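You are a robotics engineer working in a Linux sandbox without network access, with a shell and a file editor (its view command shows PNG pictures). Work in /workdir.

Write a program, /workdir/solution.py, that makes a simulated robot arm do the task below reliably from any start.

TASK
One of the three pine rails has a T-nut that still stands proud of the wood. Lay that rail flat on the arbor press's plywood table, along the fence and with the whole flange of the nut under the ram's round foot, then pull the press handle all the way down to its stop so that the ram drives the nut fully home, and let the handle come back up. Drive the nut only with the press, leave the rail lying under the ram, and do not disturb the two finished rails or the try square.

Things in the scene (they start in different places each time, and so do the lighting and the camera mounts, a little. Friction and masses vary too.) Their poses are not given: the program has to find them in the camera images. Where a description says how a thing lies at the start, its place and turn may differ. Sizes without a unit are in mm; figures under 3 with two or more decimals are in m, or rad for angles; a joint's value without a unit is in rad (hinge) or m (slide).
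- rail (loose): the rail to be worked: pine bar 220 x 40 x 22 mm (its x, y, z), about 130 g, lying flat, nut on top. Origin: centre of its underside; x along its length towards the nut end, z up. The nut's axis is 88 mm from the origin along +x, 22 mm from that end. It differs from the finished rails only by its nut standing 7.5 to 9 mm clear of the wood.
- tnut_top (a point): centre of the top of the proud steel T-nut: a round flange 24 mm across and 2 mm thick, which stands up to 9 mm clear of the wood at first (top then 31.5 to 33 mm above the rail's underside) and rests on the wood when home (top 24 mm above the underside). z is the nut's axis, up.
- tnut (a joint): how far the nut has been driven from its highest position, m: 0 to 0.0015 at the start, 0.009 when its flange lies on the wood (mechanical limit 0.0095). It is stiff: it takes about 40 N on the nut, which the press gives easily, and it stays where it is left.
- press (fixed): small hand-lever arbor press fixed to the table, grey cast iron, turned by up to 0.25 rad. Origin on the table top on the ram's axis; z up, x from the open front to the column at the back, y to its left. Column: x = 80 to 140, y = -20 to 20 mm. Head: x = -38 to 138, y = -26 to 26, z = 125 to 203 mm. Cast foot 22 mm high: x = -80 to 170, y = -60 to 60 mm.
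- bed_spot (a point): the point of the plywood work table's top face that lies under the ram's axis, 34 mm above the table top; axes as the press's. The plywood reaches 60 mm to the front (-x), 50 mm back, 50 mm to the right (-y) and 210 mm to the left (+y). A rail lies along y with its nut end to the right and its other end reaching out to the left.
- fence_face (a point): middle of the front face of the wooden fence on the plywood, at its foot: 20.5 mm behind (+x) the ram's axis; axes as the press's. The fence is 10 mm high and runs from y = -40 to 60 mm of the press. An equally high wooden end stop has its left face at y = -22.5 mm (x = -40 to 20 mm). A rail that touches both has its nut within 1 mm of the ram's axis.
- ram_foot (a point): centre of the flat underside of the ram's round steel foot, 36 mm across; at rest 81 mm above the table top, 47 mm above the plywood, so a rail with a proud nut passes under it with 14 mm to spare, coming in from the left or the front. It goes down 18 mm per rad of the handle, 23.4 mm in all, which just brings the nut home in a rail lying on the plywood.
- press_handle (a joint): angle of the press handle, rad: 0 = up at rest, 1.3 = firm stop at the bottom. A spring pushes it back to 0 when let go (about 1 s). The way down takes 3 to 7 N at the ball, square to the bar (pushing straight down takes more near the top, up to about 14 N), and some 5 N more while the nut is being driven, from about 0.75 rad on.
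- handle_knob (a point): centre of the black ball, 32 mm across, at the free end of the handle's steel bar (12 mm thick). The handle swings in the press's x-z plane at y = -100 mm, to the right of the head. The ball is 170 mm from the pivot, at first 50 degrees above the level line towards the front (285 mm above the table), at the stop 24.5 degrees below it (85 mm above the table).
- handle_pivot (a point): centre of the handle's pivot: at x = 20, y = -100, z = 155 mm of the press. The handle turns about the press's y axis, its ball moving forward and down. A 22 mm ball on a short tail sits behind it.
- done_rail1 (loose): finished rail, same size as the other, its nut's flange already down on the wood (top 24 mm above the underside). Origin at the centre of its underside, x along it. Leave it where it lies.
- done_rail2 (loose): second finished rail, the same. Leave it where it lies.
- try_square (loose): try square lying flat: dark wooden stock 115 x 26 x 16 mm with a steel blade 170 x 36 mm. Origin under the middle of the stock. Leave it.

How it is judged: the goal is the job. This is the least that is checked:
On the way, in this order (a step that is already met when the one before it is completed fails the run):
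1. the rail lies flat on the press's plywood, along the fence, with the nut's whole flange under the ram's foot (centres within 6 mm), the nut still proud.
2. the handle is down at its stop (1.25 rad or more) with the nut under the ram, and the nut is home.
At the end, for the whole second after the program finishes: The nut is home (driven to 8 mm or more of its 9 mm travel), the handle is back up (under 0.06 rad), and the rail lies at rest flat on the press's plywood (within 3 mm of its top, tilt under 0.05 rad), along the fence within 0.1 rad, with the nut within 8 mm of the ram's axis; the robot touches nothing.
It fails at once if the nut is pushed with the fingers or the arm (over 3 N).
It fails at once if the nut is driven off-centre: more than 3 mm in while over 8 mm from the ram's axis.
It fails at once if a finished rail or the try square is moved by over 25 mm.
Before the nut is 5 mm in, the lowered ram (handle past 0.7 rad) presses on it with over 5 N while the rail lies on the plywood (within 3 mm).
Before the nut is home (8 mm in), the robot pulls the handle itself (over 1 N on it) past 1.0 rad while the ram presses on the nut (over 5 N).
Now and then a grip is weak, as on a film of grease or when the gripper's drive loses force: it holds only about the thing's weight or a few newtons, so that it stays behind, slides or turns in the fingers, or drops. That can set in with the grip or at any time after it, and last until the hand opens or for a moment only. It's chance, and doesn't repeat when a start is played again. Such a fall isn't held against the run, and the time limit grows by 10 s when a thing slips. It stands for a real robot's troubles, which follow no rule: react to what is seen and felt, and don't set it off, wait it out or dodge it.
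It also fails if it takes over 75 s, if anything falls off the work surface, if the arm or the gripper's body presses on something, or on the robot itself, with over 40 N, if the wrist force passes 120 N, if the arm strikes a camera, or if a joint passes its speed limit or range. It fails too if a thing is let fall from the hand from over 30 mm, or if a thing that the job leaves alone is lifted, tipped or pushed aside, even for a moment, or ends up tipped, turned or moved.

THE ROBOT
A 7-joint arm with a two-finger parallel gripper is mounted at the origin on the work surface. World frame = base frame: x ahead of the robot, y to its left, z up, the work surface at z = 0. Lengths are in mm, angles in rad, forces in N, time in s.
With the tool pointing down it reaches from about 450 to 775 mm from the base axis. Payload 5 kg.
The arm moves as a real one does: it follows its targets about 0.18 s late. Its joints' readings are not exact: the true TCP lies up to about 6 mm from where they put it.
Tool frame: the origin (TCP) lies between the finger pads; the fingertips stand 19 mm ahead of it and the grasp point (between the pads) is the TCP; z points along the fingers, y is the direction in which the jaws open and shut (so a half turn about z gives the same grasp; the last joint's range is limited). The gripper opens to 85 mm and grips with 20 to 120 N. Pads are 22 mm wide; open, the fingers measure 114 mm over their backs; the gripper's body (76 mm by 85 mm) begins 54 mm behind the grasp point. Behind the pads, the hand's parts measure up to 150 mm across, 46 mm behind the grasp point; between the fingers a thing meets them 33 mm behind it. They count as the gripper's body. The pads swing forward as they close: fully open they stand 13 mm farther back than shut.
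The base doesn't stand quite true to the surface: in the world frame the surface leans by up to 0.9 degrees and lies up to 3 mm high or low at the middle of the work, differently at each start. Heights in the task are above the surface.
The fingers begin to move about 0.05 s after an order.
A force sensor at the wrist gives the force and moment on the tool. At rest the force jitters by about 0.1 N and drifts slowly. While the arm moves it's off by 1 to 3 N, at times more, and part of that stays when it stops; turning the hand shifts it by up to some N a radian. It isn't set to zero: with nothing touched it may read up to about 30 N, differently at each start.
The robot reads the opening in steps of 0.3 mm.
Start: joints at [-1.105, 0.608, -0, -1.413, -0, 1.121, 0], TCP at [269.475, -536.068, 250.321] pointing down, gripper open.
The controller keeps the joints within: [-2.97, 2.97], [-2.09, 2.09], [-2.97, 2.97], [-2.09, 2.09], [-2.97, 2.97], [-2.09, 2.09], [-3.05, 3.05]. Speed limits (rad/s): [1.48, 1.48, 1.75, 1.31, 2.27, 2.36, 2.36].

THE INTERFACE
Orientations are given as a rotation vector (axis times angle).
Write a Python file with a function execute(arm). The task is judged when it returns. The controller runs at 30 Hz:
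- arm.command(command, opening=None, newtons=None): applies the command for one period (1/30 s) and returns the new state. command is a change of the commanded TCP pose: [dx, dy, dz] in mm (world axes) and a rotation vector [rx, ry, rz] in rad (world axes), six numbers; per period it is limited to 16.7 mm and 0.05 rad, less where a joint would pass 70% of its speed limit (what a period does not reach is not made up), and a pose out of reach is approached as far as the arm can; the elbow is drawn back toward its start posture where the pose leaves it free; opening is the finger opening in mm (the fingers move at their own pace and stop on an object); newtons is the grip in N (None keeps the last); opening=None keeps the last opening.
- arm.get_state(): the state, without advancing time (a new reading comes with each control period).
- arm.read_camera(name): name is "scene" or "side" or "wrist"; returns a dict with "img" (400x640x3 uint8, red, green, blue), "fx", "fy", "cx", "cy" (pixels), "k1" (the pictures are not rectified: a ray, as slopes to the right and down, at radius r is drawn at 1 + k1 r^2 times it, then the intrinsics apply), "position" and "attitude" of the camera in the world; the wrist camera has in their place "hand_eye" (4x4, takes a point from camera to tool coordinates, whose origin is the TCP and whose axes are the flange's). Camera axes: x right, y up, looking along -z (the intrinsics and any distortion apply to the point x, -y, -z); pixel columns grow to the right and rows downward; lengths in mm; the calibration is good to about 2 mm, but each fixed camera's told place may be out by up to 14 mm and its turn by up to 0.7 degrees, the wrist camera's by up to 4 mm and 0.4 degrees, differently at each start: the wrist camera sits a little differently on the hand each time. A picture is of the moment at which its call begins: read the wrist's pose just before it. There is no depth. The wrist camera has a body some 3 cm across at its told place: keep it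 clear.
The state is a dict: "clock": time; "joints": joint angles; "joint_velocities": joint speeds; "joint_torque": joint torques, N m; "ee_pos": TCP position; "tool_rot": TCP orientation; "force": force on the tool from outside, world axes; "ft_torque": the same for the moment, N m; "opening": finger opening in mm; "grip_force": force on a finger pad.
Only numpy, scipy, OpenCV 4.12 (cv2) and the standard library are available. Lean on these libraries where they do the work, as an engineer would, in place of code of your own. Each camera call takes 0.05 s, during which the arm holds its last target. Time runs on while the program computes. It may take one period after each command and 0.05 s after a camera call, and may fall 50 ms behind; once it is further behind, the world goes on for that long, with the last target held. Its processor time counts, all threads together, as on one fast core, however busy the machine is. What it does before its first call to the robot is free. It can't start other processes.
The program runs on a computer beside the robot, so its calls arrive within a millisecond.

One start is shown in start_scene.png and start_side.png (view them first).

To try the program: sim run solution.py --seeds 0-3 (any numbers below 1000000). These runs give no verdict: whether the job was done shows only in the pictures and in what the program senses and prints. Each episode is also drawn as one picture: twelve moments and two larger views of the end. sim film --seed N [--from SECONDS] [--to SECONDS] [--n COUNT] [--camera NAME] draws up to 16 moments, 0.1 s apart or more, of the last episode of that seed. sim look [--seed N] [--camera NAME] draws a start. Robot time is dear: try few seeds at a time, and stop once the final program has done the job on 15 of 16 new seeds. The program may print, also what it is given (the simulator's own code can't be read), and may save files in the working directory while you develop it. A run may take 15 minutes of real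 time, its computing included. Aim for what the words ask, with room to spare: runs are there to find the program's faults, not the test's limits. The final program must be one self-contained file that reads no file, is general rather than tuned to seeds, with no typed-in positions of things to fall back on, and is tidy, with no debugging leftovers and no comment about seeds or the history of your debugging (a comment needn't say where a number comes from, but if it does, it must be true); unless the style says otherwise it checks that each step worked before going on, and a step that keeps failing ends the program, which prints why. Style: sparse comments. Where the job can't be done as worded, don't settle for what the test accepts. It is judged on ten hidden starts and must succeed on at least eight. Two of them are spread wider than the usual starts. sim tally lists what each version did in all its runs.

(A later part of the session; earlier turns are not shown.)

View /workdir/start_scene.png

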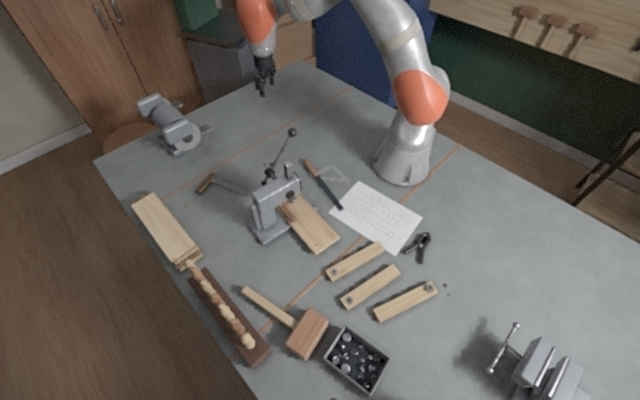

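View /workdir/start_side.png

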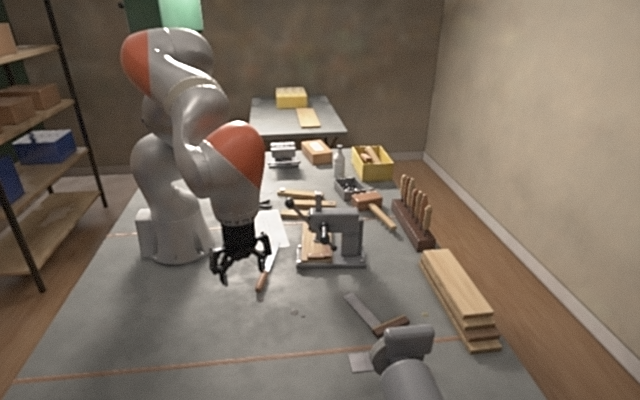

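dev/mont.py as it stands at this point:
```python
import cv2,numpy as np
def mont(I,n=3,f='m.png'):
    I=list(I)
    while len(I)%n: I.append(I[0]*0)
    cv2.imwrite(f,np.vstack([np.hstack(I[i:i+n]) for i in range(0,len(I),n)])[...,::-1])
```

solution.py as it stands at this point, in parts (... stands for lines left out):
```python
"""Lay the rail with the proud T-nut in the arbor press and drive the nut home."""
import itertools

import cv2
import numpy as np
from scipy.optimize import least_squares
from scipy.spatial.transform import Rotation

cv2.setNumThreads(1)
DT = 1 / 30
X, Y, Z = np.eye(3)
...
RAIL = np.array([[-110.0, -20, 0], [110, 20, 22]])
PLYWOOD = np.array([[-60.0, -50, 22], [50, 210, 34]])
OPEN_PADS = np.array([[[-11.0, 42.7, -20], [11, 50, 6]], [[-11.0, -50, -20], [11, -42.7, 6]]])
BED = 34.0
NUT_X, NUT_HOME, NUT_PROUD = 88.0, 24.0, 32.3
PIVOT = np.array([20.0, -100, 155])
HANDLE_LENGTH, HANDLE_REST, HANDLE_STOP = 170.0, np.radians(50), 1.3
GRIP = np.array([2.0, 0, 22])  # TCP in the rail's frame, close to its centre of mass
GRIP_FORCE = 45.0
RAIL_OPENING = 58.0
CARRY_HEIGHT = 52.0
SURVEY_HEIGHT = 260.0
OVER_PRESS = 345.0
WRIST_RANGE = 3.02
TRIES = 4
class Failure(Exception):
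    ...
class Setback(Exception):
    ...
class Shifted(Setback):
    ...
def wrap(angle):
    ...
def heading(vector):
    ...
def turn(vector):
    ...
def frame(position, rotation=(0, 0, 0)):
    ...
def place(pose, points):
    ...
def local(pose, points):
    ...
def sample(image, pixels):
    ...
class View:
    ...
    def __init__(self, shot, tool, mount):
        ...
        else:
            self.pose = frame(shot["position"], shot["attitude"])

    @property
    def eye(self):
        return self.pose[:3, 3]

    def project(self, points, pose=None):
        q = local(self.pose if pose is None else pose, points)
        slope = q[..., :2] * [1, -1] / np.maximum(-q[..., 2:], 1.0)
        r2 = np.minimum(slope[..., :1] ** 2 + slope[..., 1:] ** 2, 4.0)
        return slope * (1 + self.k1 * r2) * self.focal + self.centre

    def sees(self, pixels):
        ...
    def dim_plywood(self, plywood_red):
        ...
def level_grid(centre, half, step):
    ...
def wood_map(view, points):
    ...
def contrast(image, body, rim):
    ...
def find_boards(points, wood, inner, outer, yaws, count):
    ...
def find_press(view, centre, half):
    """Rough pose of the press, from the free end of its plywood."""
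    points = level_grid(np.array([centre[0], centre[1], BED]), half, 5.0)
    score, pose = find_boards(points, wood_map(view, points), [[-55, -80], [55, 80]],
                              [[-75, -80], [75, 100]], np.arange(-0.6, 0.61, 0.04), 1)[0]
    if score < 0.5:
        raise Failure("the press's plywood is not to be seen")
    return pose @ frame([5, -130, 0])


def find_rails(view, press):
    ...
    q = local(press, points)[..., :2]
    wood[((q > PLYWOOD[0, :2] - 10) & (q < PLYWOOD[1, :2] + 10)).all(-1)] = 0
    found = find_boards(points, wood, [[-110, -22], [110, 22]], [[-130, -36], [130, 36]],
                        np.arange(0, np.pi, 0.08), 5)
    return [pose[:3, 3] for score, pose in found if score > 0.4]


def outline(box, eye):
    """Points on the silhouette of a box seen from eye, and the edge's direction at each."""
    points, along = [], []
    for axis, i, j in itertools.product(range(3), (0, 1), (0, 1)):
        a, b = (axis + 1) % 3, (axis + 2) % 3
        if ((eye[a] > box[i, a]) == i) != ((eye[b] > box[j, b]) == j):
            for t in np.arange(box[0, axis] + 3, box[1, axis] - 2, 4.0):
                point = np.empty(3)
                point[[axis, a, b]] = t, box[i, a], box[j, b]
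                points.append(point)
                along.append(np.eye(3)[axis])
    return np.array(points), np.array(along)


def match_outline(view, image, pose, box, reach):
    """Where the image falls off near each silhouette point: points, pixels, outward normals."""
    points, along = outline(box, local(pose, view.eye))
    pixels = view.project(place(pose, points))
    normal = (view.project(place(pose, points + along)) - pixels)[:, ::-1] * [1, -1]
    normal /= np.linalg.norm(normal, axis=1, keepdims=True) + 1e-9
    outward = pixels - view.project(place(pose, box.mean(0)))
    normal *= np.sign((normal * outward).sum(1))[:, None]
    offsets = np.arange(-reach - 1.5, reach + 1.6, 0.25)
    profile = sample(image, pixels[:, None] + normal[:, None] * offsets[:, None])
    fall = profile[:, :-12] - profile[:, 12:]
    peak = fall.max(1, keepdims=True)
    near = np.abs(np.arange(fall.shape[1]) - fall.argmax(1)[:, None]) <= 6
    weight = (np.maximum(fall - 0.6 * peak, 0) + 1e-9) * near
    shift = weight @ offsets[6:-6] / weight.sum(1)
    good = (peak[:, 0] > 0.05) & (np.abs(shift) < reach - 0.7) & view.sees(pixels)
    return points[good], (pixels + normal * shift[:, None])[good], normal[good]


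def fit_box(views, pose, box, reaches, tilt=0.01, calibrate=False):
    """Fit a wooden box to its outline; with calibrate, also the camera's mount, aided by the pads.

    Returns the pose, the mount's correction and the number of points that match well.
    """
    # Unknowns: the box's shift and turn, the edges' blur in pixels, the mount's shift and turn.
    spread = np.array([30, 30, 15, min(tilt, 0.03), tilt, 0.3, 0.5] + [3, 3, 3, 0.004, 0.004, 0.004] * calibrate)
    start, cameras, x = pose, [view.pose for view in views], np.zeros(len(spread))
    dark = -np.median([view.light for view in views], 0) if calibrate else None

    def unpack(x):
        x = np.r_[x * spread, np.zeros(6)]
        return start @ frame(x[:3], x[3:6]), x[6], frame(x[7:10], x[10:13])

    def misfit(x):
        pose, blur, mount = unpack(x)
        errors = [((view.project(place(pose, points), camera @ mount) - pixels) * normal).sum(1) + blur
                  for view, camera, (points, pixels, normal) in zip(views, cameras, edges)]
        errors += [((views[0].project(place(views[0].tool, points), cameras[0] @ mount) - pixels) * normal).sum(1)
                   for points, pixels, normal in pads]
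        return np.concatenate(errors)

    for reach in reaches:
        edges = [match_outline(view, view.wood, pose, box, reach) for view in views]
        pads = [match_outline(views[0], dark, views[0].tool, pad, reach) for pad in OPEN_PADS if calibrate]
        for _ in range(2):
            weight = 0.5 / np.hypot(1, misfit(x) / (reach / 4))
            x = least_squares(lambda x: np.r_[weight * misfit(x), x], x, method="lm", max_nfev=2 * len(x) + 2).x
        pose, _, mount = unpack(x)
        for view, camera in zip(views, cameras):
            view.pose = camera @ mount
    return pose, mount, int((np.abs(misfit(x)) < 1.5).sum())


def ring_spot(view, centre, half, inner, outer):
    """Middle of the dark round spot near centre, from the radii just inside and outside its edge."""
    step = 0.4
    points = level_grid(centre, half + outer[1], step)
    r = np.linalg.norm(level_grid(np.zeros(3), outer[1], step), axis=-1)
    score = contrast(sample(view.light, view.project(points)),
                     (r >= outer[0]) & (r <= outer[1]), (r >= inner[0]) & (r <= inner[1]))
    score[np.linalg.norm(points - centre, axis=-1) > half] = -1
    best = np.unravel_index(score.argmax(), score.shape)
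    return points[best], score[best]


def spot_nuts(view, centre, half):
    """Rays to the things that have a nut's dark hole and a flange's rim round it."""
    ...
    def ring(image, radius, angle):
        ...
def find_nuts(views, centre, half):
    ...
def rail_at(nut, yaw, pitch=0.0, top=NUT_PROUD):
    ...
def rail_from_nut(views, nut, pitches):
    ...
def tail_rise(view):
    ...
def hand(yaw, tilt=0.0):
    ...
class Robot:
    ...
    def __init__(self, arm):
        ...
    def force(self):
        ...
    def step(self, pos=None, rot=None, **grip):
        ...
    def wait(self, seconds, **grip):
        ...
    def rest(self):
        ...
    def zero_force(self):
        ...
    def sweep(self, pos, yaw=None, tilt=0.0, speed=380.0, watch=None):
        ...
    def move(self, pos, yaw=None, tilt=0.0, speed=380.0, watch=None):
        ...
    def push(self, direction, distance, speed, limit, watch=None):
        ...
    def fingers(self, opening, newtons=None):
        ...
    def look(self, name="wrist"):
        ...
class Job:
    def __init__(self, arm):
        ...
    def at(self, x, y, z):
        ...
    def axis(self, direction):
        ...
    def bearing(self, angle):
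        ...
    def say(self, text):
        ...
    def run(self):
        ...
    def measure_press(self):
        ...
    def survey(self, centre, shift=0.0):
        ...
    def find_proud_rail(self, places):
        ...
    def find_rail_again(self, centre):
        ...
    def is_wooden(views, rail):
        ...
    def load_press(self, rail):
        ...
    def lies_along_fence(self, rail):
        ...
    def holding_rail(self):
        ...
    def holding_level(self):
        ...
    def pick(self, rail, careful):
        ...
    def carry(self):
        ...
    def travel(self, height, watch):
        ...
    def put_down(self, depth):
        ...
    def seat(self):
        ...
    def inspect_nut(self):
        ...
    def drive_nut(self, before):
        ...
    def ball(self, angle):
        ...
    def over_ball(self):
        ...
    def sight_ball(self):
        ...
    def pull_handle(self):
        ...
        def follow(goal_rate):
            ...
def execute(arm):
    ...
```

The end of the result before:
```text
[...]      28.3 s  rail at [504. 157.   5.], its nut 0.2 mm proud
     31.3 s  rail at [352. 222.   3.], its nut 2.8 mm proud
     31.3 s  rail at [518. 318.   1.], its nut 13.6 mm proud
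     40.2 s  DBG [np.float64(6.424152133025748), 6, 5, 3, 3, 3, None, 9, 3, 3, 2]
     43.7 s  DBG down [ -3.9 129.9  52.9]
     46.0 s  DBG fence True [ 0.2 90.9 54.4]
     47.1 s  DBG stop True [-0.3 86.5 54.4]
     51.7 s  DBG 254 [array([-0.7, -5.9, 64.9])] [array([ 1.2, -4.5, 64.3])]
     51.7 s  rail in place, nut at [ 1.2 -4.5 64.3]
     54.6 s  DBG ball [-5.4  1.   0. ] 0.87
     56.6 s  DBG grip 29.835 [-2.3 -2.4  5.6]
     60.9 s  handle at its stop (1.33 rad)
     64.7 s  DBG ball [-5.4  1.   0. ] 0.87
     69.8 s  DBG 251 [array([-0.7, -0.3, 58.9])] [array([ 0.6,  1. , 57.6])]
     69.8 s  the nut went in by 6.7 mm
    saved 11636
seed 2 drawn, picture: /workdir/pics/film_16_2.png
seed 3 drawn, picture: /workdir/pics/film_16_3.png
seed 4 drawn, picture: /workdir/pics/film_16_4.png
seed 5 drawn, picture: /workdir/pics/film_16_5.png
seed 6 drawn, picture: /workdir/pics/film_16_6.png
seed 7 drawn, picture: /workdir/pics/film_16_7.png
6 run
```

```bash
cd /workdir; cat > dev/t8.py <<'E'
import sys,pickle,time;sys.path[:0]=['dev','.']
from solution import *
from mont import *
np.set_printoptions(precision=3,suppress=True,linewidth=200)
def draw(v,c,P,box):
    im=c['img'].copy()
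    for p in v.project(place(P,outline(box,local(P,v.eye))[0])): cv2.circle(im,tuple(np.clip(np.round(p),-999,9999).astype(int)),0,(255,0,0))
    return im
I=[]
for f in ('17646','11636'):
  d=pickle.load(open(f'data/r_{f}.pkl','rb'));P=d['press'];print(P,d['mount'])
  S=d['shots']
  V=[View(c,frame(s['ee_pos'],s['tool_rot']),d['mount']) for n,s,c in S]
  for k in range(1,5):
    v=V[k];a,b,c=match_outline(v,v.wood,P,PLYWOOD,4); r=((v.project(place(P,a))-b)*c).sum(1);print(len(r),np.median(r),r.std(),S[k][1]['joint_velocities'])
  if f=='17646':
    I+=[draw(V[k],S[k][2],P,PLYWOOD) for k in (1,2,3,4,-1)]
    I.append(S[0][2]['img'])
  else:
    for k in (5,7):
      vs=V[k:k+2];c=(vs[0].tool[:3,3]+vs[1].tool[:3,3])/2*[1,1,0]+Z*28
      ims=[S[k][2]['img'].copy(),S[k+1][2]['img'].copy()]
      for n in find_nuts(vs,c,200):
        r,_,m=fit_box(vs,rail_from_nut(vs,n,[0])@frame(Z*4),RAIL,(10,5,3));print(n,local(r,n),m,r[2])
        if m>100: ims=[draw(v,dict(img=i),r,RAIL) for v,i in zip(vs,ims)]
      I+=ims
mont(I)
E
python3 dev/t8.py
```

View /workdir/m.png

View /workdir/pics/film_16_6.png

```text
[[  0.998   0.062   0.001 653.861]
 [ -0.062   0.998   0.001 -90.14 ]
 [ -0.001  -0.001   1.      1.168]
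 [  0.      0.      0.      1.   ]] [[ 1.     0.    -0.001 -1.431]
 [-0.     1.    -0.003  0.736]
 [ 0.001  0.003  1.    -4.023]
 [ 0.     0.     0.     1.   ]]
128 -0.6391894344735829 0.6568099202693304 [ 0.02  -0.001 -0.039 -0.     0.029 -0.    -0.015]
145 -0.49719315031655653 1.1239969804847132 [ 0.039 -0.005 -0.073 -0.001  0.058 -0.005 -0.033]
152 -0.6476183324976079 1.48288184804993 [ 0.047 -0.007 -0.09  -0.     0.071 -0.006 -0.04 ]
108 -0.40254796626214906 0.8358901801140883 [ 0.027 -0.005 -0.049 -0.     0.045 -0.003 -0.024]
[[   1.      -0.01     0.005  494.901]
 [   0.01     1.      -0.004 -190.11 ]
 [  -0.005    0.004    1.      -0.856]
 [   0.       0.       0.       1.   ]] [[ 1.    -0.001  0.001  1.125]
 [ 0.001  1.    -0.005  0.096]
 [-0.001  0.005  1.    -2.03 ]
 [ 0.     0.     0.     1.   ]]
139 -1.030440074642194 0.35332070937424037 [ 0.045 -0.002 -0.057 -0.     0.024 -0.001 -0.02 ]
154 -0.9133284084073208 0.6206982413882233 [ 0.061 -0.006 -0.077  0.001  0.042 -0.003 -0.034]
175 -0.8188045213780849 0.5443533796626849 [ 0.073 -0.009 -0.093  0.     0.049 -0.005 -0.042]
133 -0.8177918534638023 0.5632188670065 [ 0.035 -0.002 -0.046 -0.     0.037 -0.003 -0.029]
[436.697 224.382  29.653] [88.501  0.04  24.795] 213 [0.006 0.007 1.    4.322]
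[581.071 260.911  38.169] [90.158 -1.677 41.106] 249 [ 0.005 -0.005  1.    -3.385]
[590.108 159.956  29.116] [87.333  0.289 23.61 ] 247 [0.004 0.001 1.    5.123]
[439.498 224.394  29.581] [88.517  1.701 26.503] 238 [0.004 0.003 1.    2.733]
[584.087 261.169  38.986] [86.823  1.578 39.051] 237 [ 0.004  0.002  1.    -0.398]
[593.015 160.766  31.154] [87.649  1.951 25.507] 190 [ 0.002 -0.001  1.     5.488]
```

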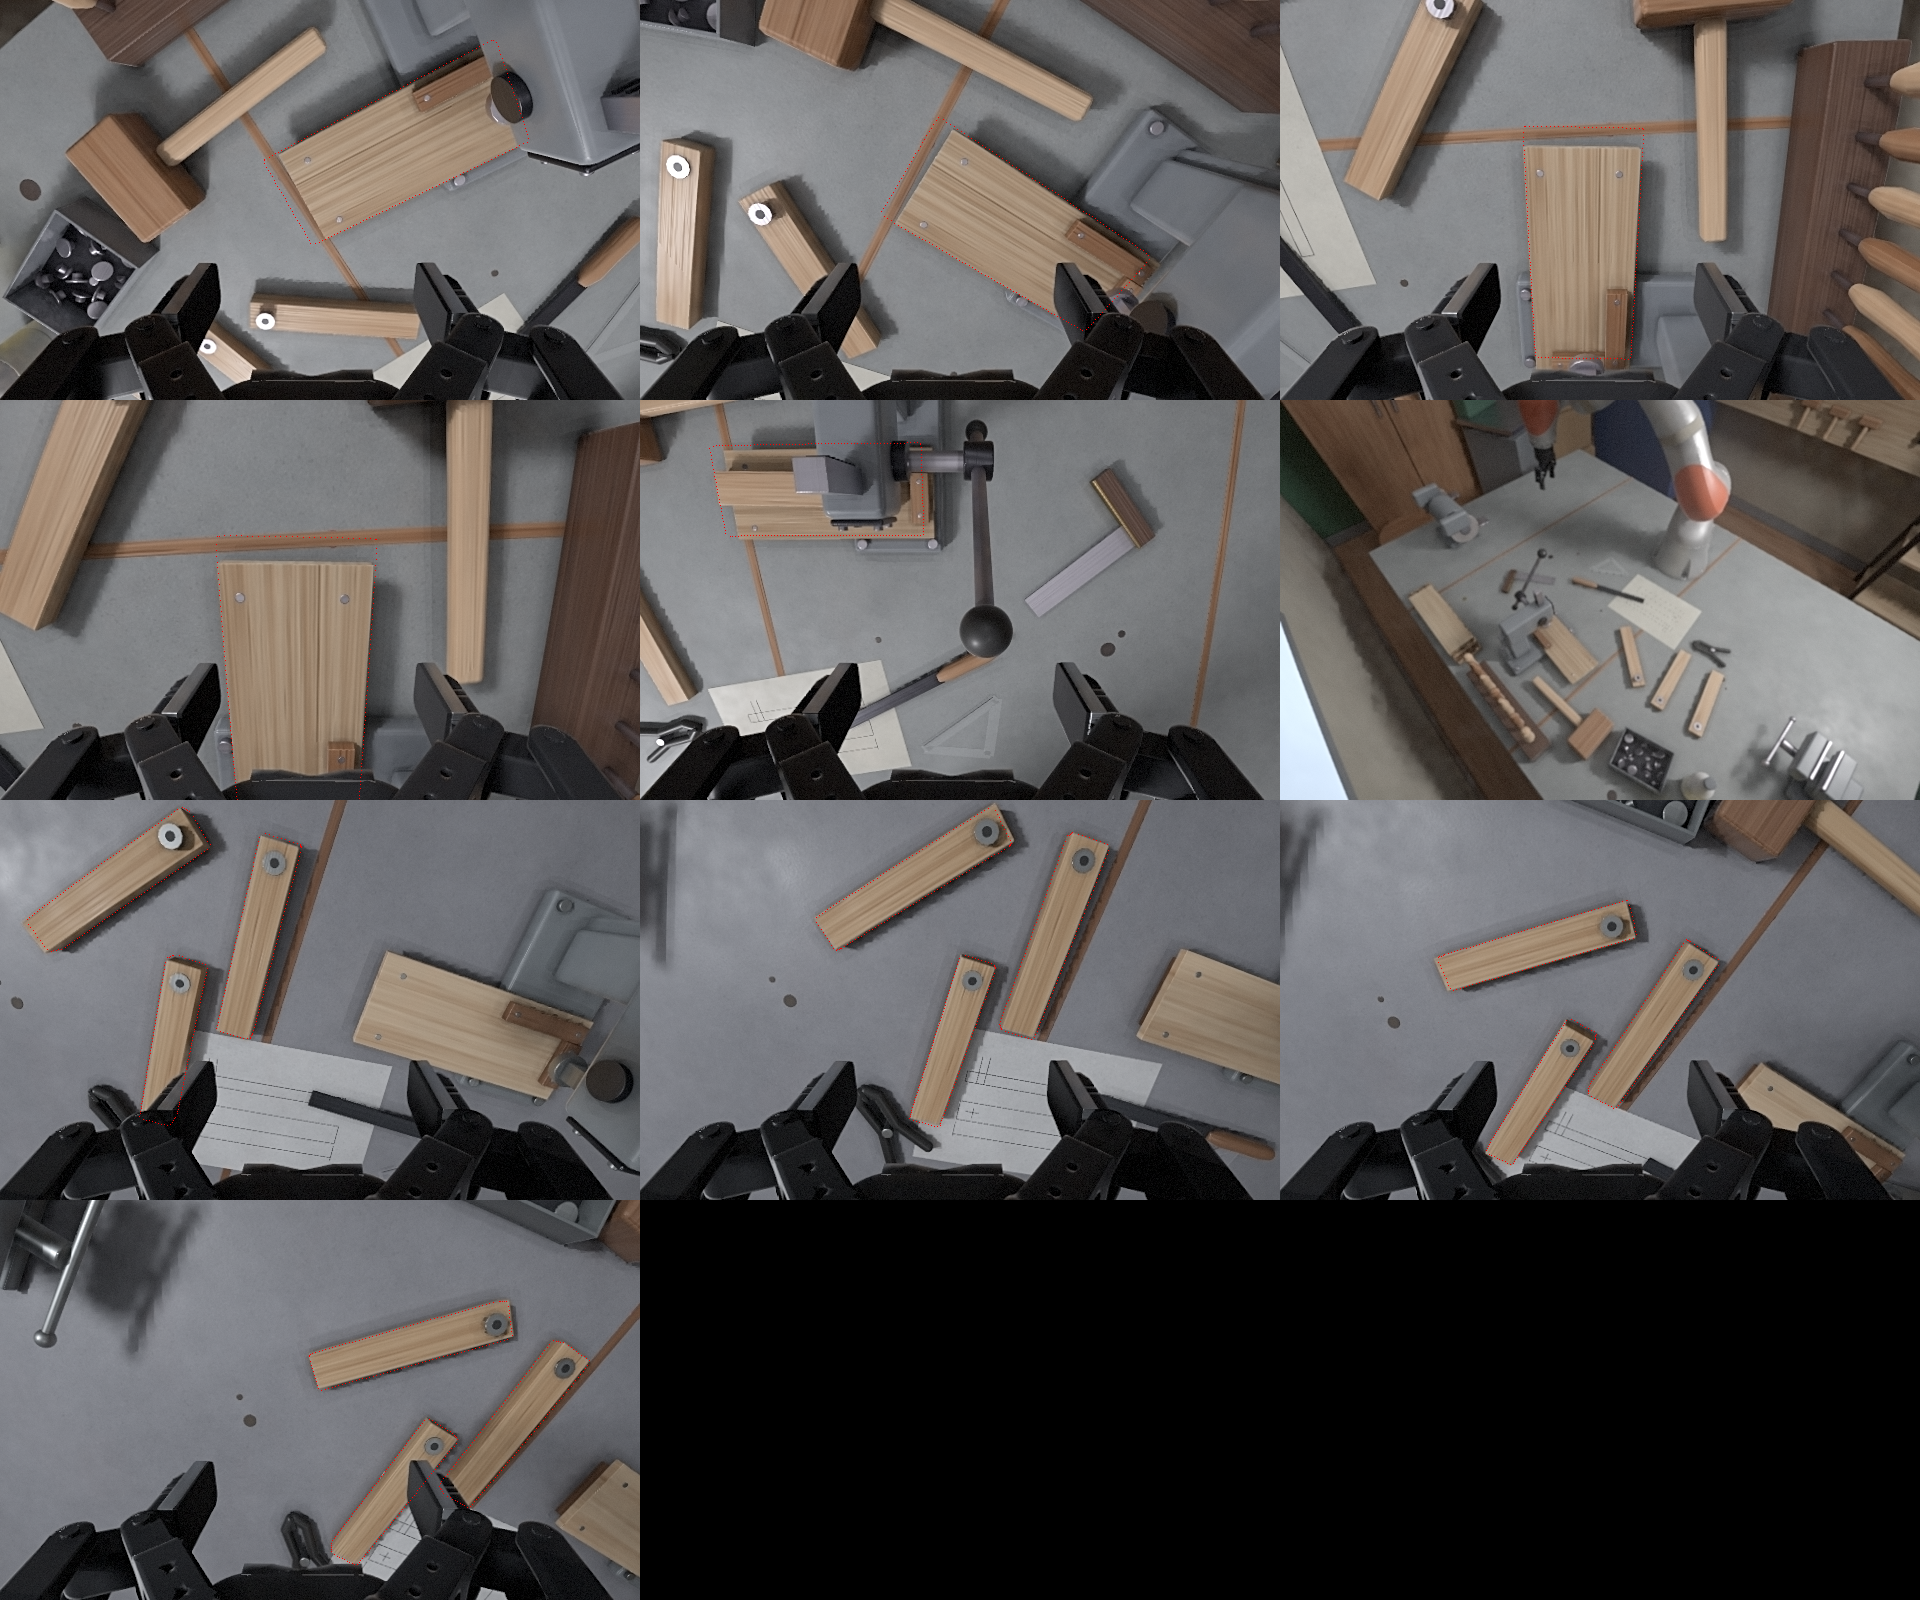

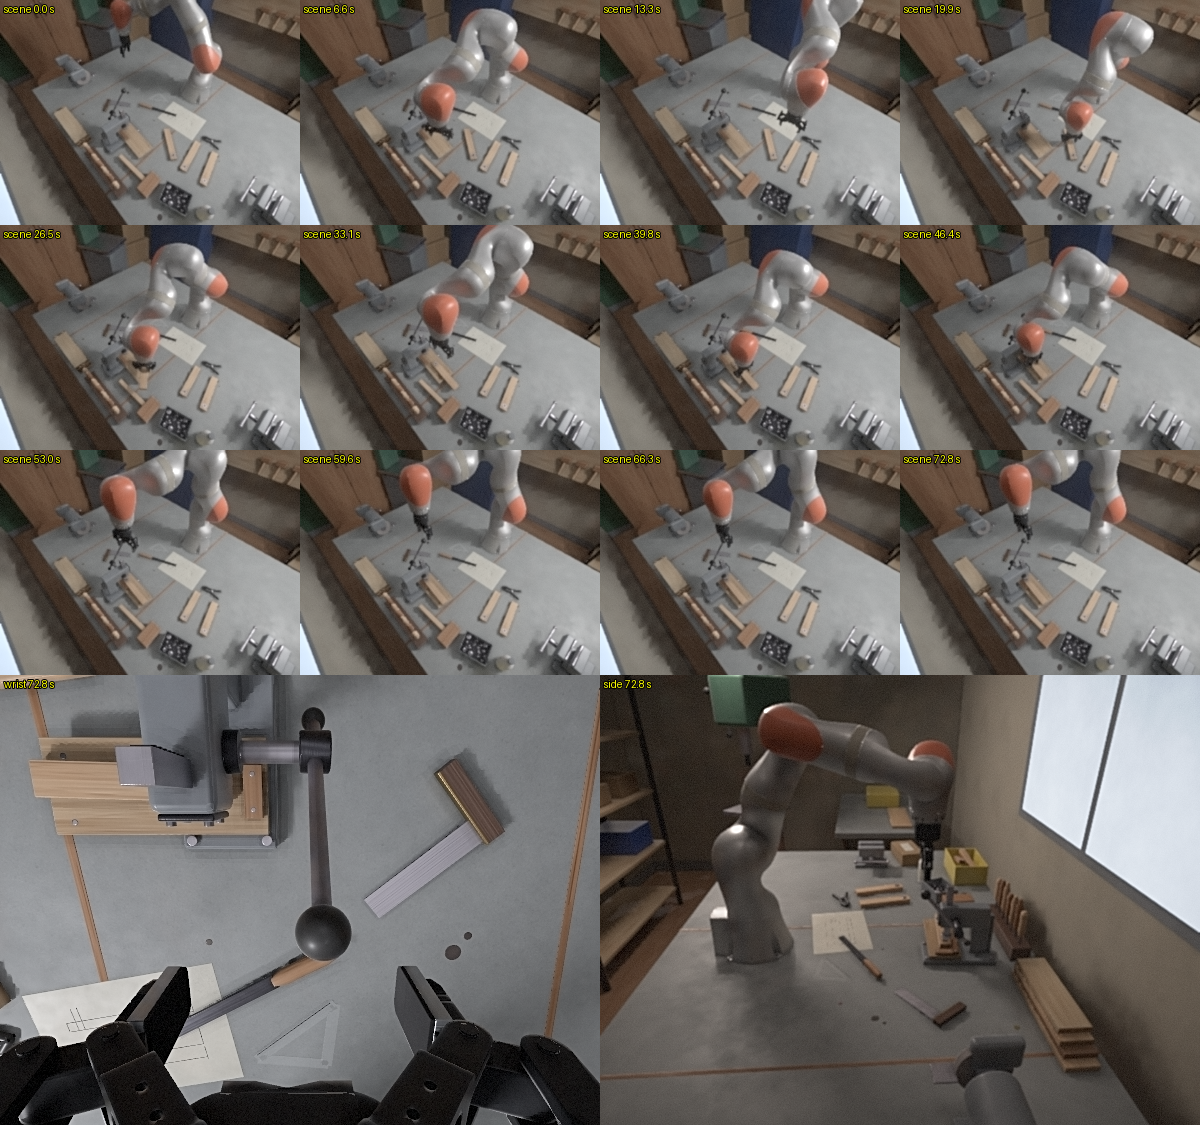

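```bash
cd /workdir; cat > dev/t9.py <<'E'
import sys,pickle,time;sys.path[:0]=['dev','.']
from solution import *
from mont import *
np.set_printoptions(precision=3,suppress=True,linewidth=200)
d=pickle.load(open(f'data/r_11636.pkl','rb'));S=d['shots']
V=[View(c,frame(s['ee_pos'],s['tool_rot']),d['mount']) for n,s,c in S]
I=[]
for k in (5,7):
  vs=V[k:k+2];n=np.array([582,261,38.5])
  n=min(find_nuts(vs,n,60),key=lambda m:np.linalg.norm(m-n))
  r0=rail_from_nut(vs,n,[0])@frame(Z*4)
  for re in ((10,),(10,5),(10,5,3),(10,5,3,3,3),(5,3)):
    r,_,m=fit_box(vs,r0,RAIL,re);print(re,local(r,n),m,r[2],heading(r[:,0]),heading(r0[:,0]))
  r,_,m=fit_box(vs,r0,RAIL,(10,5,3))
  for v,s in zip(vs,S[k:]):
    c=v.project(place(r,[0,0,11]));o=np.maximum(c-[120,90],0).astype(int)
    for src in (s[2]['img'],cv2.cvtColor(np.clip(v.wood*700+30,0,255).astype('u1'),cv2.COLOR_GRAY2RGB)):
      im=cv2.resize(src[o[1]:o[1]+180,o[0]:o[0]+240],None,fx=4,fy=4,interpolation=cv2.INTER_CUBIC)
      a,b,c=match_outline(v,v.wood,r,RAIL,5)
      for p in v.project(place(r,outline(RAIL,local(r,v.eye))[0])): cv2.circle(im,tuple(((p-o+.5)*4).astype(int)),1,(255,0,0))
      for p in b: cv2.circle(im,tuple(((p-o+.5)*4).astype(int)),1,(0,255,0))
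      I.append(im)
mont(I[:4],2)
E
python3 dev/t9.py
```

View /workdir/m.png

```text
(10,) [88.674 -1.046 38.783] 237 [-0.001 -0.005  1.     0.094] -0.7219432550584137 -0.7081853071795863
(10, 5) [89.746 -1.481 40.861] 246 [ 0.002 -0.005  1.    -2.258] -0.7223037853556767 -0.7081853071795863
(10, 5, 3) [90.048 -1.688 41.712] 249 [ 0.005 -0.005  1.    -3.394] -0.7229180431095635 -0.7081853071795863
(10, 5, 3, 3, 3) [89.973 -1.774 41.981] 249 [ 0.005 -0.005  1.    -3.658] -0.722822777544049 -0.7081853071795863
(5, 3) [90.437 -1.494 41.185] 249 [ 0.001 -0.004  1.    -2.554] -0.7222860398757561 -0.7081853071795863
(10,) [87.028  1.579 36.544] 244 [0.002 0.002 1.    2.744] -0.7208407451509594 -0.7331853071795856
(10, 5) [86.874  1.569 37.325] 242 [0.002 0.002 1.    1.903] -0.7197693084663945 -0.7331853071795856
(10, 5, 3) [86.845  1.566 38.937] 233 [0.003 0.002 1.    0.239] -0.7186553546914523 -0.7331853071795856
(10, 5, 3, 3, 3) [87.011  2.821 46.237] 244 [ 0.002  0.004  1.    -6.982] -0.7193909802115344 -0.7331853071795856
(5, 3) [86.85   0.97  36.173] 209 [0.002 0.    1.    3.094] -0.719078565833232 -0.7331853071795856
```

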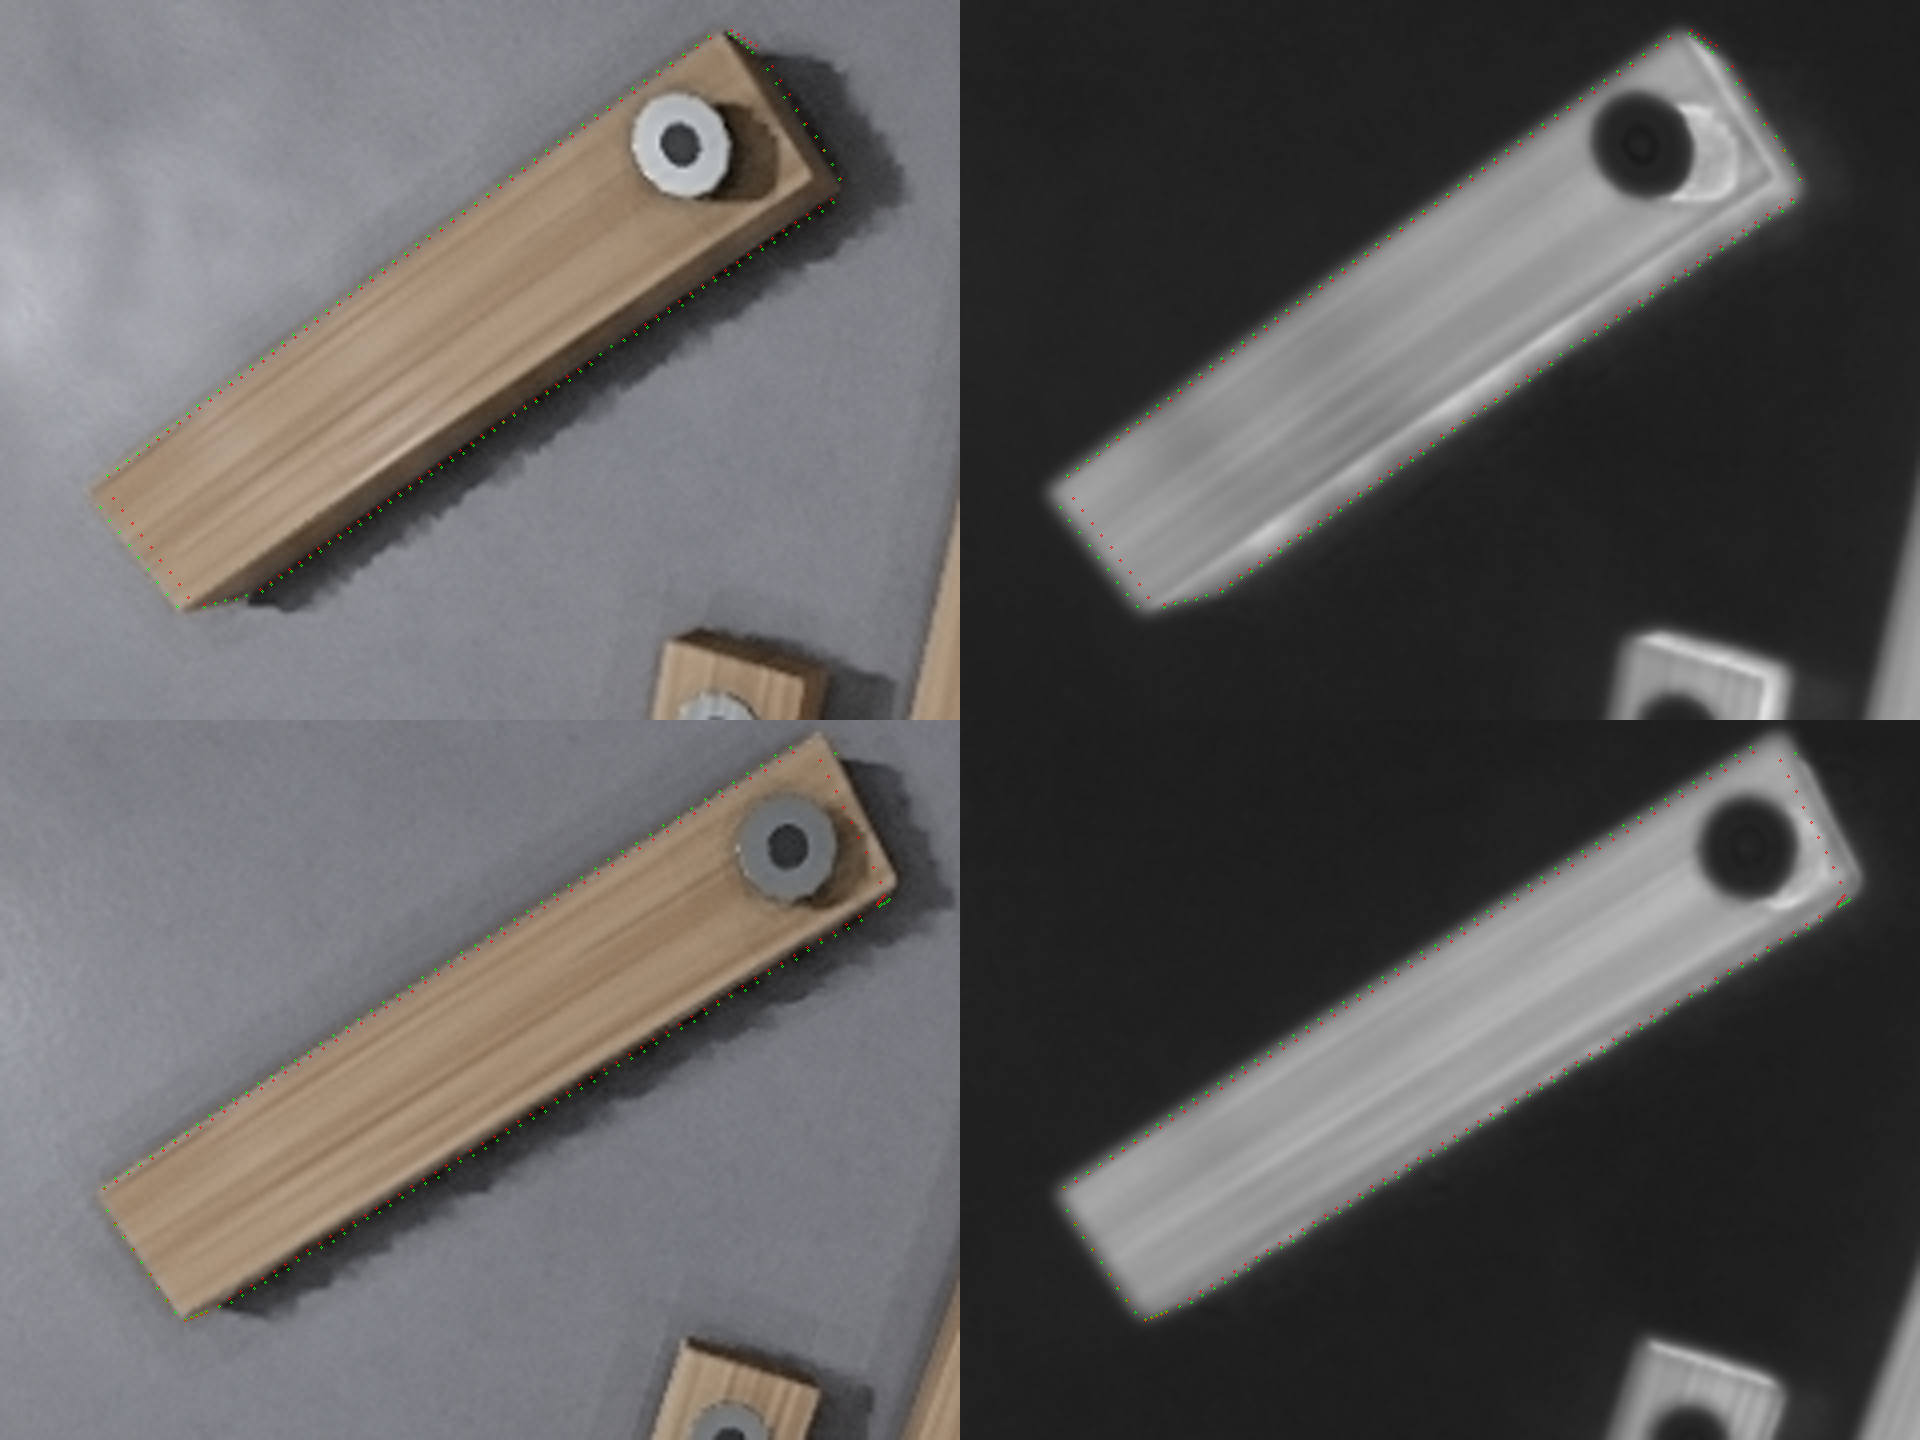

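```bash
cd /workdir; cat > dev/ed.py <<'E'
s=open('solution.py').read()
def sub(a,b):
    global s
    assert s.count(a)==1,(s.count(a),a)
    s=s.replace(a,b)
def between(a,b,new):
    global s
    i=s.index(a);j=s.index(b,i) if b else len(s)
    s=s[:i]+new+s[j:]
def save(): open('solution.py','w').write(s)
E
python3 - <<'E'
exec(open('dev/ed.py').read())
sub('import itertools\n','import copy\nimport itertools\n')
sub('TRIES = 4\n','TRIES = 4\nEDGE_BLUR = 0.8  # pixels by which wood colour spreads past an edge\n')
sub('''    def sees(''','''    def moved(self, change):
        view = copy.copy(self)
        view.pose = self.pose @ change
        return view

    def sees(''')
sub('''    def project(self, points, pose=None):
        q = local(self.pose if pose is None else pose, points)''','''    def project(self, points):
        q = local(self.pose, points)''')
sub('''    score, pose = find_boards(points, wood_map(view, points), [[-55, -80], [55, 80]],
                              [[-75, -80], [75, 100]], np.arange(-0.6, 0.61, 0.04), 1)[0]''',
'''    wood = cv2.morphologyEx(wood_map(view, points), cv2.MORPH_OPEN, np.ones((7, 7), np.uint8))
    score, pose = find_boards(points, wood, [[-55, -80], [55, 80]], [[-70, -80], [70, 95]],
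                              np.arange(-0.6, 0.61, 0.04), 1)[0]''')
between('def outline(','def ring_spot','''def outline(box, eye):
    """Points on the silhouette of a box seen from eye, their edges' directions, and their weights."""
    points, along, weights = [], [], []
    for axis, i, j in itertools.product(range(3), (0, 1), (0, 1)):
        a, b = (axis + 1) % 3, (axis + 2) % 3
        if ((eye[a] > box[i, a]) == i) != ((eye[b] > box[j, b]) == j):
            span = np.arange(box[0, axis] + 4, box[1, axis] - 3, 3.0)
            edge = np.zeros((len(span), 3))
            edge[:, axis], edge[:, a], edge[:, b] = span, box[i, a], box[j, b]
            points.append(edge)
            along += [np.eye(3)[axis]] * len(span)
            weights += [0.2 if axis == 2 else min(np.sqrt(10 / len(span)), 1)] * len(span)
    return np.vstack(points), np.array(along), np.array(weights)


def match_outline(view, image, pose, box, reach):
    """Where the image first falls off near each silhouette point: points, pixels, outward normals, weights."""
    points, along, weights = outline(box, local(pose, view.eye))
    pixels = view.project(place(pose, points))
    normal = (view.project(place(pose, points + along)) - pixels)[:, ::-1] * [1, -1]
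    normal /= np.linalg.norm(normal, axis=1, keepdims=True) + 1e-9
    outward = pixels - view.project(place(pose, box.mean(0)))
    normal *= np.sign((normal * outward).sum(1))[:, None]
    offsets = np.arange(-reach - 1.5, reach + 1.6, 0.25)
    profile = np.minimum.accumulate(sample(image, pixels[:, None] + normal[:, None] * offsets[:, None]), 1)
    fall = profile[:, :-12] - profile[:, 12:]
    peak = fall.max(1, keepdims=True)
    near = np.abs(np.arange(fall.shape[1]) - fall.argmax(1)[:, None]) <= 6
    share = (np.maximum(fall - 0.6 * peak, 0) + 1e-9) * near
    shift = share @ offsets[6:-6] / share.sum(1)
    good = (peak[:, 0] > 0.045) & (np.abs(shift) < reach - 0.7) & view.sees(pixels)
    return points[good], (pixels + normal * shift[:, None])[good], normal[good], weights[good]


def fit_box(views, pose, box, reaches, shift=15.0, pitch=0.008, calibrate=False):
    """Fit a wooden box to its outline; with calibrate, also the camera's mount, aided by the open pads.

    Each view may be aimed a little off. Returns the pose, the mount's correction, the corrected views
    and, per view, the share of the outline that matches.
    """
    spread = np.r_[[shift] * 3, min(pitch, 0.03), pitch, 0.2, [0.002] * 2 * len(views),
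                   [3, 3, 3, 0.004, 0.004, 0.004] * calibrate]
    start, x = pose, np.zeros(len(spread))
    dark = -np.median([view.light for view in views], 0) if calibrate else None

    def unpack(x):
        x = x * spread
        mount = frame(x[-6:-3], x[-3:]) if calibrate else np.eye(4)
        aims = x[6:6 + 2 * len(views)].reshape(-1, 2)
        seen = [view.moved(mount @ frame(np.zeros(3), [*aim, 0])) for view, aim in zip(views, aims)]
        return start @ frame(x[:3], x[3:6]), mount, seen

    def errors(view, pose, match, blur):
        points, pixels, normal, _ = match
        return ((view.project(place(pose, points)) - pixels) * normal).sum(1) + blur

    def misfit(x):
        pose, mount, seen = unpack(x)
        return np.concatenate([errors(view, pose, match, EDGE_BLUR) for view, match in zip(seen, edges)]
                              + [errors(views[0].moved(mount), views[0].tool, match, 0) for match in pads])

    for reach in reaches:
        pose, mount, seen = unpack(x)
        edges = [match_outline(view, view.wood, pose, box, reach) for view in seen]
        pads = [match_outline(views[0].moved(mount), dark, views[0].tool, pad, reach)
                for pad in OPEN_PADS if calibrate]
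        for _ in range(2):
            weight = np.concatenate([match[3] for match in edges + pads]) / np.hypot(1, misfit(x) / (reach / 4))
            x = least_squares(lambda x: np.r_[weight * misfit(x), x], x, method="lm", max_nfev=2).x
    pose, mount, seen = unpack(x)
    shares = [np.sum(np.abs(errors(view, pose, match, EDGE_BLUR)) < 1.5) / len(outline(box, local(pose, view.eye))[0])
              for view, match in zip(seen, edges)]
    return pose, mount, seen, np.array(shares)


''')
save()
E
cat > dev/t10.py <<'E'
import sys,pickle,time,glob;sys.path[:0]=['dev','.']
from solution import *
np.set_printoptions(precision=1,suppress=True,linewidth=200)
F=float(sys.argv[1]) if len(sys.argv)>1 else 1
for f in ('28215','13557','16224','4642','14465','14403','17646','11636'):
  d=pickle.load(open(f'data/r_{f}.pkl','rb'));S=d['shots']
  def mk(k,M):
    n,s,c=S[k];v=View(c,frame(s['ee_pos'],s['tool_rot']),M);v.focal=v.focal*(F if k else 1);return v
  V=[mk(k,np.eye(4)) for k in range(5)]
  P0=find_press(V[0],[550,-100],450)
  R=find_press(V[2],place(P0,[0,130,0]),150);t=time.time()
  P,M,seen,sh=fit_box(V[1:],R,PLYWOOD,(14,8,4,3),calibrate=True)
  print(f,'rough',local(P,P0[:3,3]),local(P,R[:3,3]),'P',P[:3,3],P[2,:2]*1000,'M',M[:3,3],Rotation.from_matrix(M[:3,:3]).as_rotvec()*1000,sh*100,round(time.time()-t,2))
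  print('    aims',np.array([Rotation.from_matrix((np.linalg.inv(v.pose@M)@w.pose)[:3,:3]).as_rotvec()[:2]*1000 for v,w in zip(V[1:],seen)]).ravel())
  k=5
  while S[k][1]['ee_pos'][2]>200:
    vs=[mk(k,M),mk(k+1,M)];k+=2
    c=(vs[0].tool[:3,3]+vs[1].tool[:3,3])/2*[1,1,0]+Z*28
    for n in find_nuts(vs,c+vs[0].tool[:3,0]*25,160):
        r,_,sv,sh=fit_box(vs,rail_from_nut(vs,n,[0])@frame(Z*4),RAIL,(10,5,3))
        if sh.min()>.2: print('      ',n,[local(r,m) for m in find_nuts(sv,n,6)],sh*100,r[2,3].round(1))
E
python3 dev/t10.py
```

```text
28215 rough [-4.2  9.6 -1.4] [ 3.2  0.  -1.4] P [ 500.9 -238.7    1.4] [-3.4  5.1] M [-1.4  3.2 -1.4] [-0.6 -2.3 -1.4] [74.2 79.1 78.7 68.4] 0.31
    aims [-0.3  0.2 -0.2 -0.5  0.5 -1.  -0.5  0.3]
       [537.5 108.5  29. ] [array([88.4,  0. , 23. ])] [89.1 97.7] 0.3
       [539.2 107.2  29.4] [array([89. ,  0.8, 24.5])] [86.2 93.7] 1.8
       [628.  102.9  36.7] [array([87.7,  0.7, 33.4])] [94.3 94.8] 2.4
13557 rough [16.8 15.6  2.4] [-7.1  1.7  2.4] P [ 543.  -255.5   -2.4] [-3.7  3.4] M [ 2.7  3.1 -1.3] [1.5 0.5 1. ] [62.3 68.4 86.9 66. ] 0.47
    aims [-0.1  1.3  0.2 -1.1  0.1 -0.5 -0.1  1.3]
       [387.1 298.2  34.3] [array([87.1, -1.3, 33. ])] [98.2 82.8] -0.3
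       [453.8 449.6  24.3] [array([87.9, -0.7, 23.7])] [90.8 98.3] 3.2
16224 rough [ 7.  30.6  3.6] [ 1.4 -1.2  3.7] P [ 518.1 -233.9   -3.7] [-3.8  5.1] M [-0.2  3.7 -0.2] [-0.1  2.4  0.1] [77.  79.9 86.1 68.4] 0.31
    aims [ 0.3  1.4 -0.2 -0.1  0.6 -0.  -1.2  0.5]
       [609.6 117.7  26. ] [array([87.9,  0.1, 23. ])] [92.5 95.4] 1.0
       [446.6 212.8  34.7] [array([87.4,  0.4, 32.8])] [ 88.5 100. ] 0.6
4642 rough [15.6 21.6  4.5] [2.  0.5 4.4] P [ 547.8 -320.7   -4.4] [-1.7 -1.7] M [-0.1  2.5 -2.4] [-1.8 -0.6 -0.4] [75.4 85.7 89.3 69.7] 0.31
    aims [-0.8  0.7 -0.4  0.2  1.1 -1.1 -1.2  0.1]
       [482.9  63.8  24.1] [array([88.3,  0.4, 25.2])] [ 97.1 100. ] -8.0
       [552.6 329.5  32.5] [array([88.3,  0.4, 33.2])] [90.2 98.9] -1.9
14465 rough [-2.8  9.2 -3.2] [ 3.2  4.3 -3.2] P [ 550.  -232.9    3.2] [-4.  -2.9] M [ 0.  -1.5  1.8] [1.4 0.1 0.3] [73.8 77.5 91.  68.4] 0.32
    aims [ 0.4  0.3 -0.1 -0.4  1.  -0.4 -0.6  0.4]
       [394.2 212.   37.5] [array([88.1, -0.3, 33.1])] [98.9 99.4] -0.8
14403 rough [8.3 5.9 2.2] [3.6 0.3 2.2] P [ 585.7 -239.9   -2.2] [-2.1  6. ] M [-0.7 -0.9 -0.4] [-4.1  2.   1.1] [74.6 79.5 88.9 68.4] 0.32
    aims [-0.4  1.2 -0.3  0.3  0.3 -1.  -1.3  0.4]
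       [493.5 181.6  27.9] [array([89.2,  0.4, 22.7])] [ 69.5 100. ] -0.8
       [552.  276.4  34.9] [array([87.9, -1.7, 33.8])] [92.  92.5] 1.4
17646 rough [15.1 11.3  0.4] [0.8 0.2 0.4] P [ 654.  -105.4   -0.4] [-6.6  4.2] M [-1.4  3.4 -2.3] [ 2.7 -4.3 -2.2] [66.8 74.6 78.7 64.8] 0.32
    aims [ 1.3 -3.2 -0.7  4.   0.7 -1.2 -0.8 -1.6]
       [551.3 229.4  35.7] [array([88.6,  0.3, 31.7])] [59.2 93.1] 1.0
       [553.3 322.1  27.6] [array([87.9,  0.8, 22.5])] [ 83.9 100. ] 3.8
       [535.3 450.3  27.8] [array([87.7,  0.8, 22.7])] [84.5 88.5] 3.8
       [552.8 230.7  37.1] [array([89.6, -0.3, 30.6])] [93.7 92. ] 2.4
       [555.2 323.4  28.6] [array([87.8,  0.7, 22. ])] [ 98.9 100. ] 5.1
11636 rough [-4.8 20.1  0.9] [-5.   0.1  1. ] P [ 495.  -190.    -1.1] [-4.7  4.5] M [ 1.5  1.  -2.1] [2.1 1.7 0.8] [75.4 79.1 91.4 70.5] 0.32
    aims [ 0.8  0.9 -0.  -0.3  0.6 -0.3 -0.8  1. ]
       [436.4 224.4  28.9] [array([89.4,  0.2, 23.4])] [ 67.8 100. ] 1.0
       [580.9 260.3  38.9] [array([88.1,  0.6, 32. ])] [ 93.1 100. ] 3.0
       [590.  159.7  29. ] [array([88.3,  0.3, 23.5])] [100.   99.4] 0.9
       [439.5 224.7  30.3] [array([89.5,  1.2, 24.5])] [93.1 90.2] 0.0
       [583.9 261.   39. ] [array([87.4,  1. , 33.4])] [97.1 99.4] 4.1
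       [436.9 226.2  29.5] [array([88.2,  0.6, 24.8])] [100.   97.1] -1.0
       [436.3 224.6  29.8] [array([89. ,  0.2, 23.8])] [ 71.8 100. ] 0.7
       [589.4 160.2  29.1] [array([86.5,  0.4, 22.8])] [88.5 89.1] 4.1
       [439.1 225.   30.3] [array([88.8,  0.8, 23.9])] [88.5 96. ] 0.7
       [583.3 261.1  38.5] [array([87.2,  0.7, 34. ])] [99.4 99.4] 3.6
       [592.2 160.5  30.5] [array([88.1,  1.5, 25.1])] [98.9 59.2] 1.1
```

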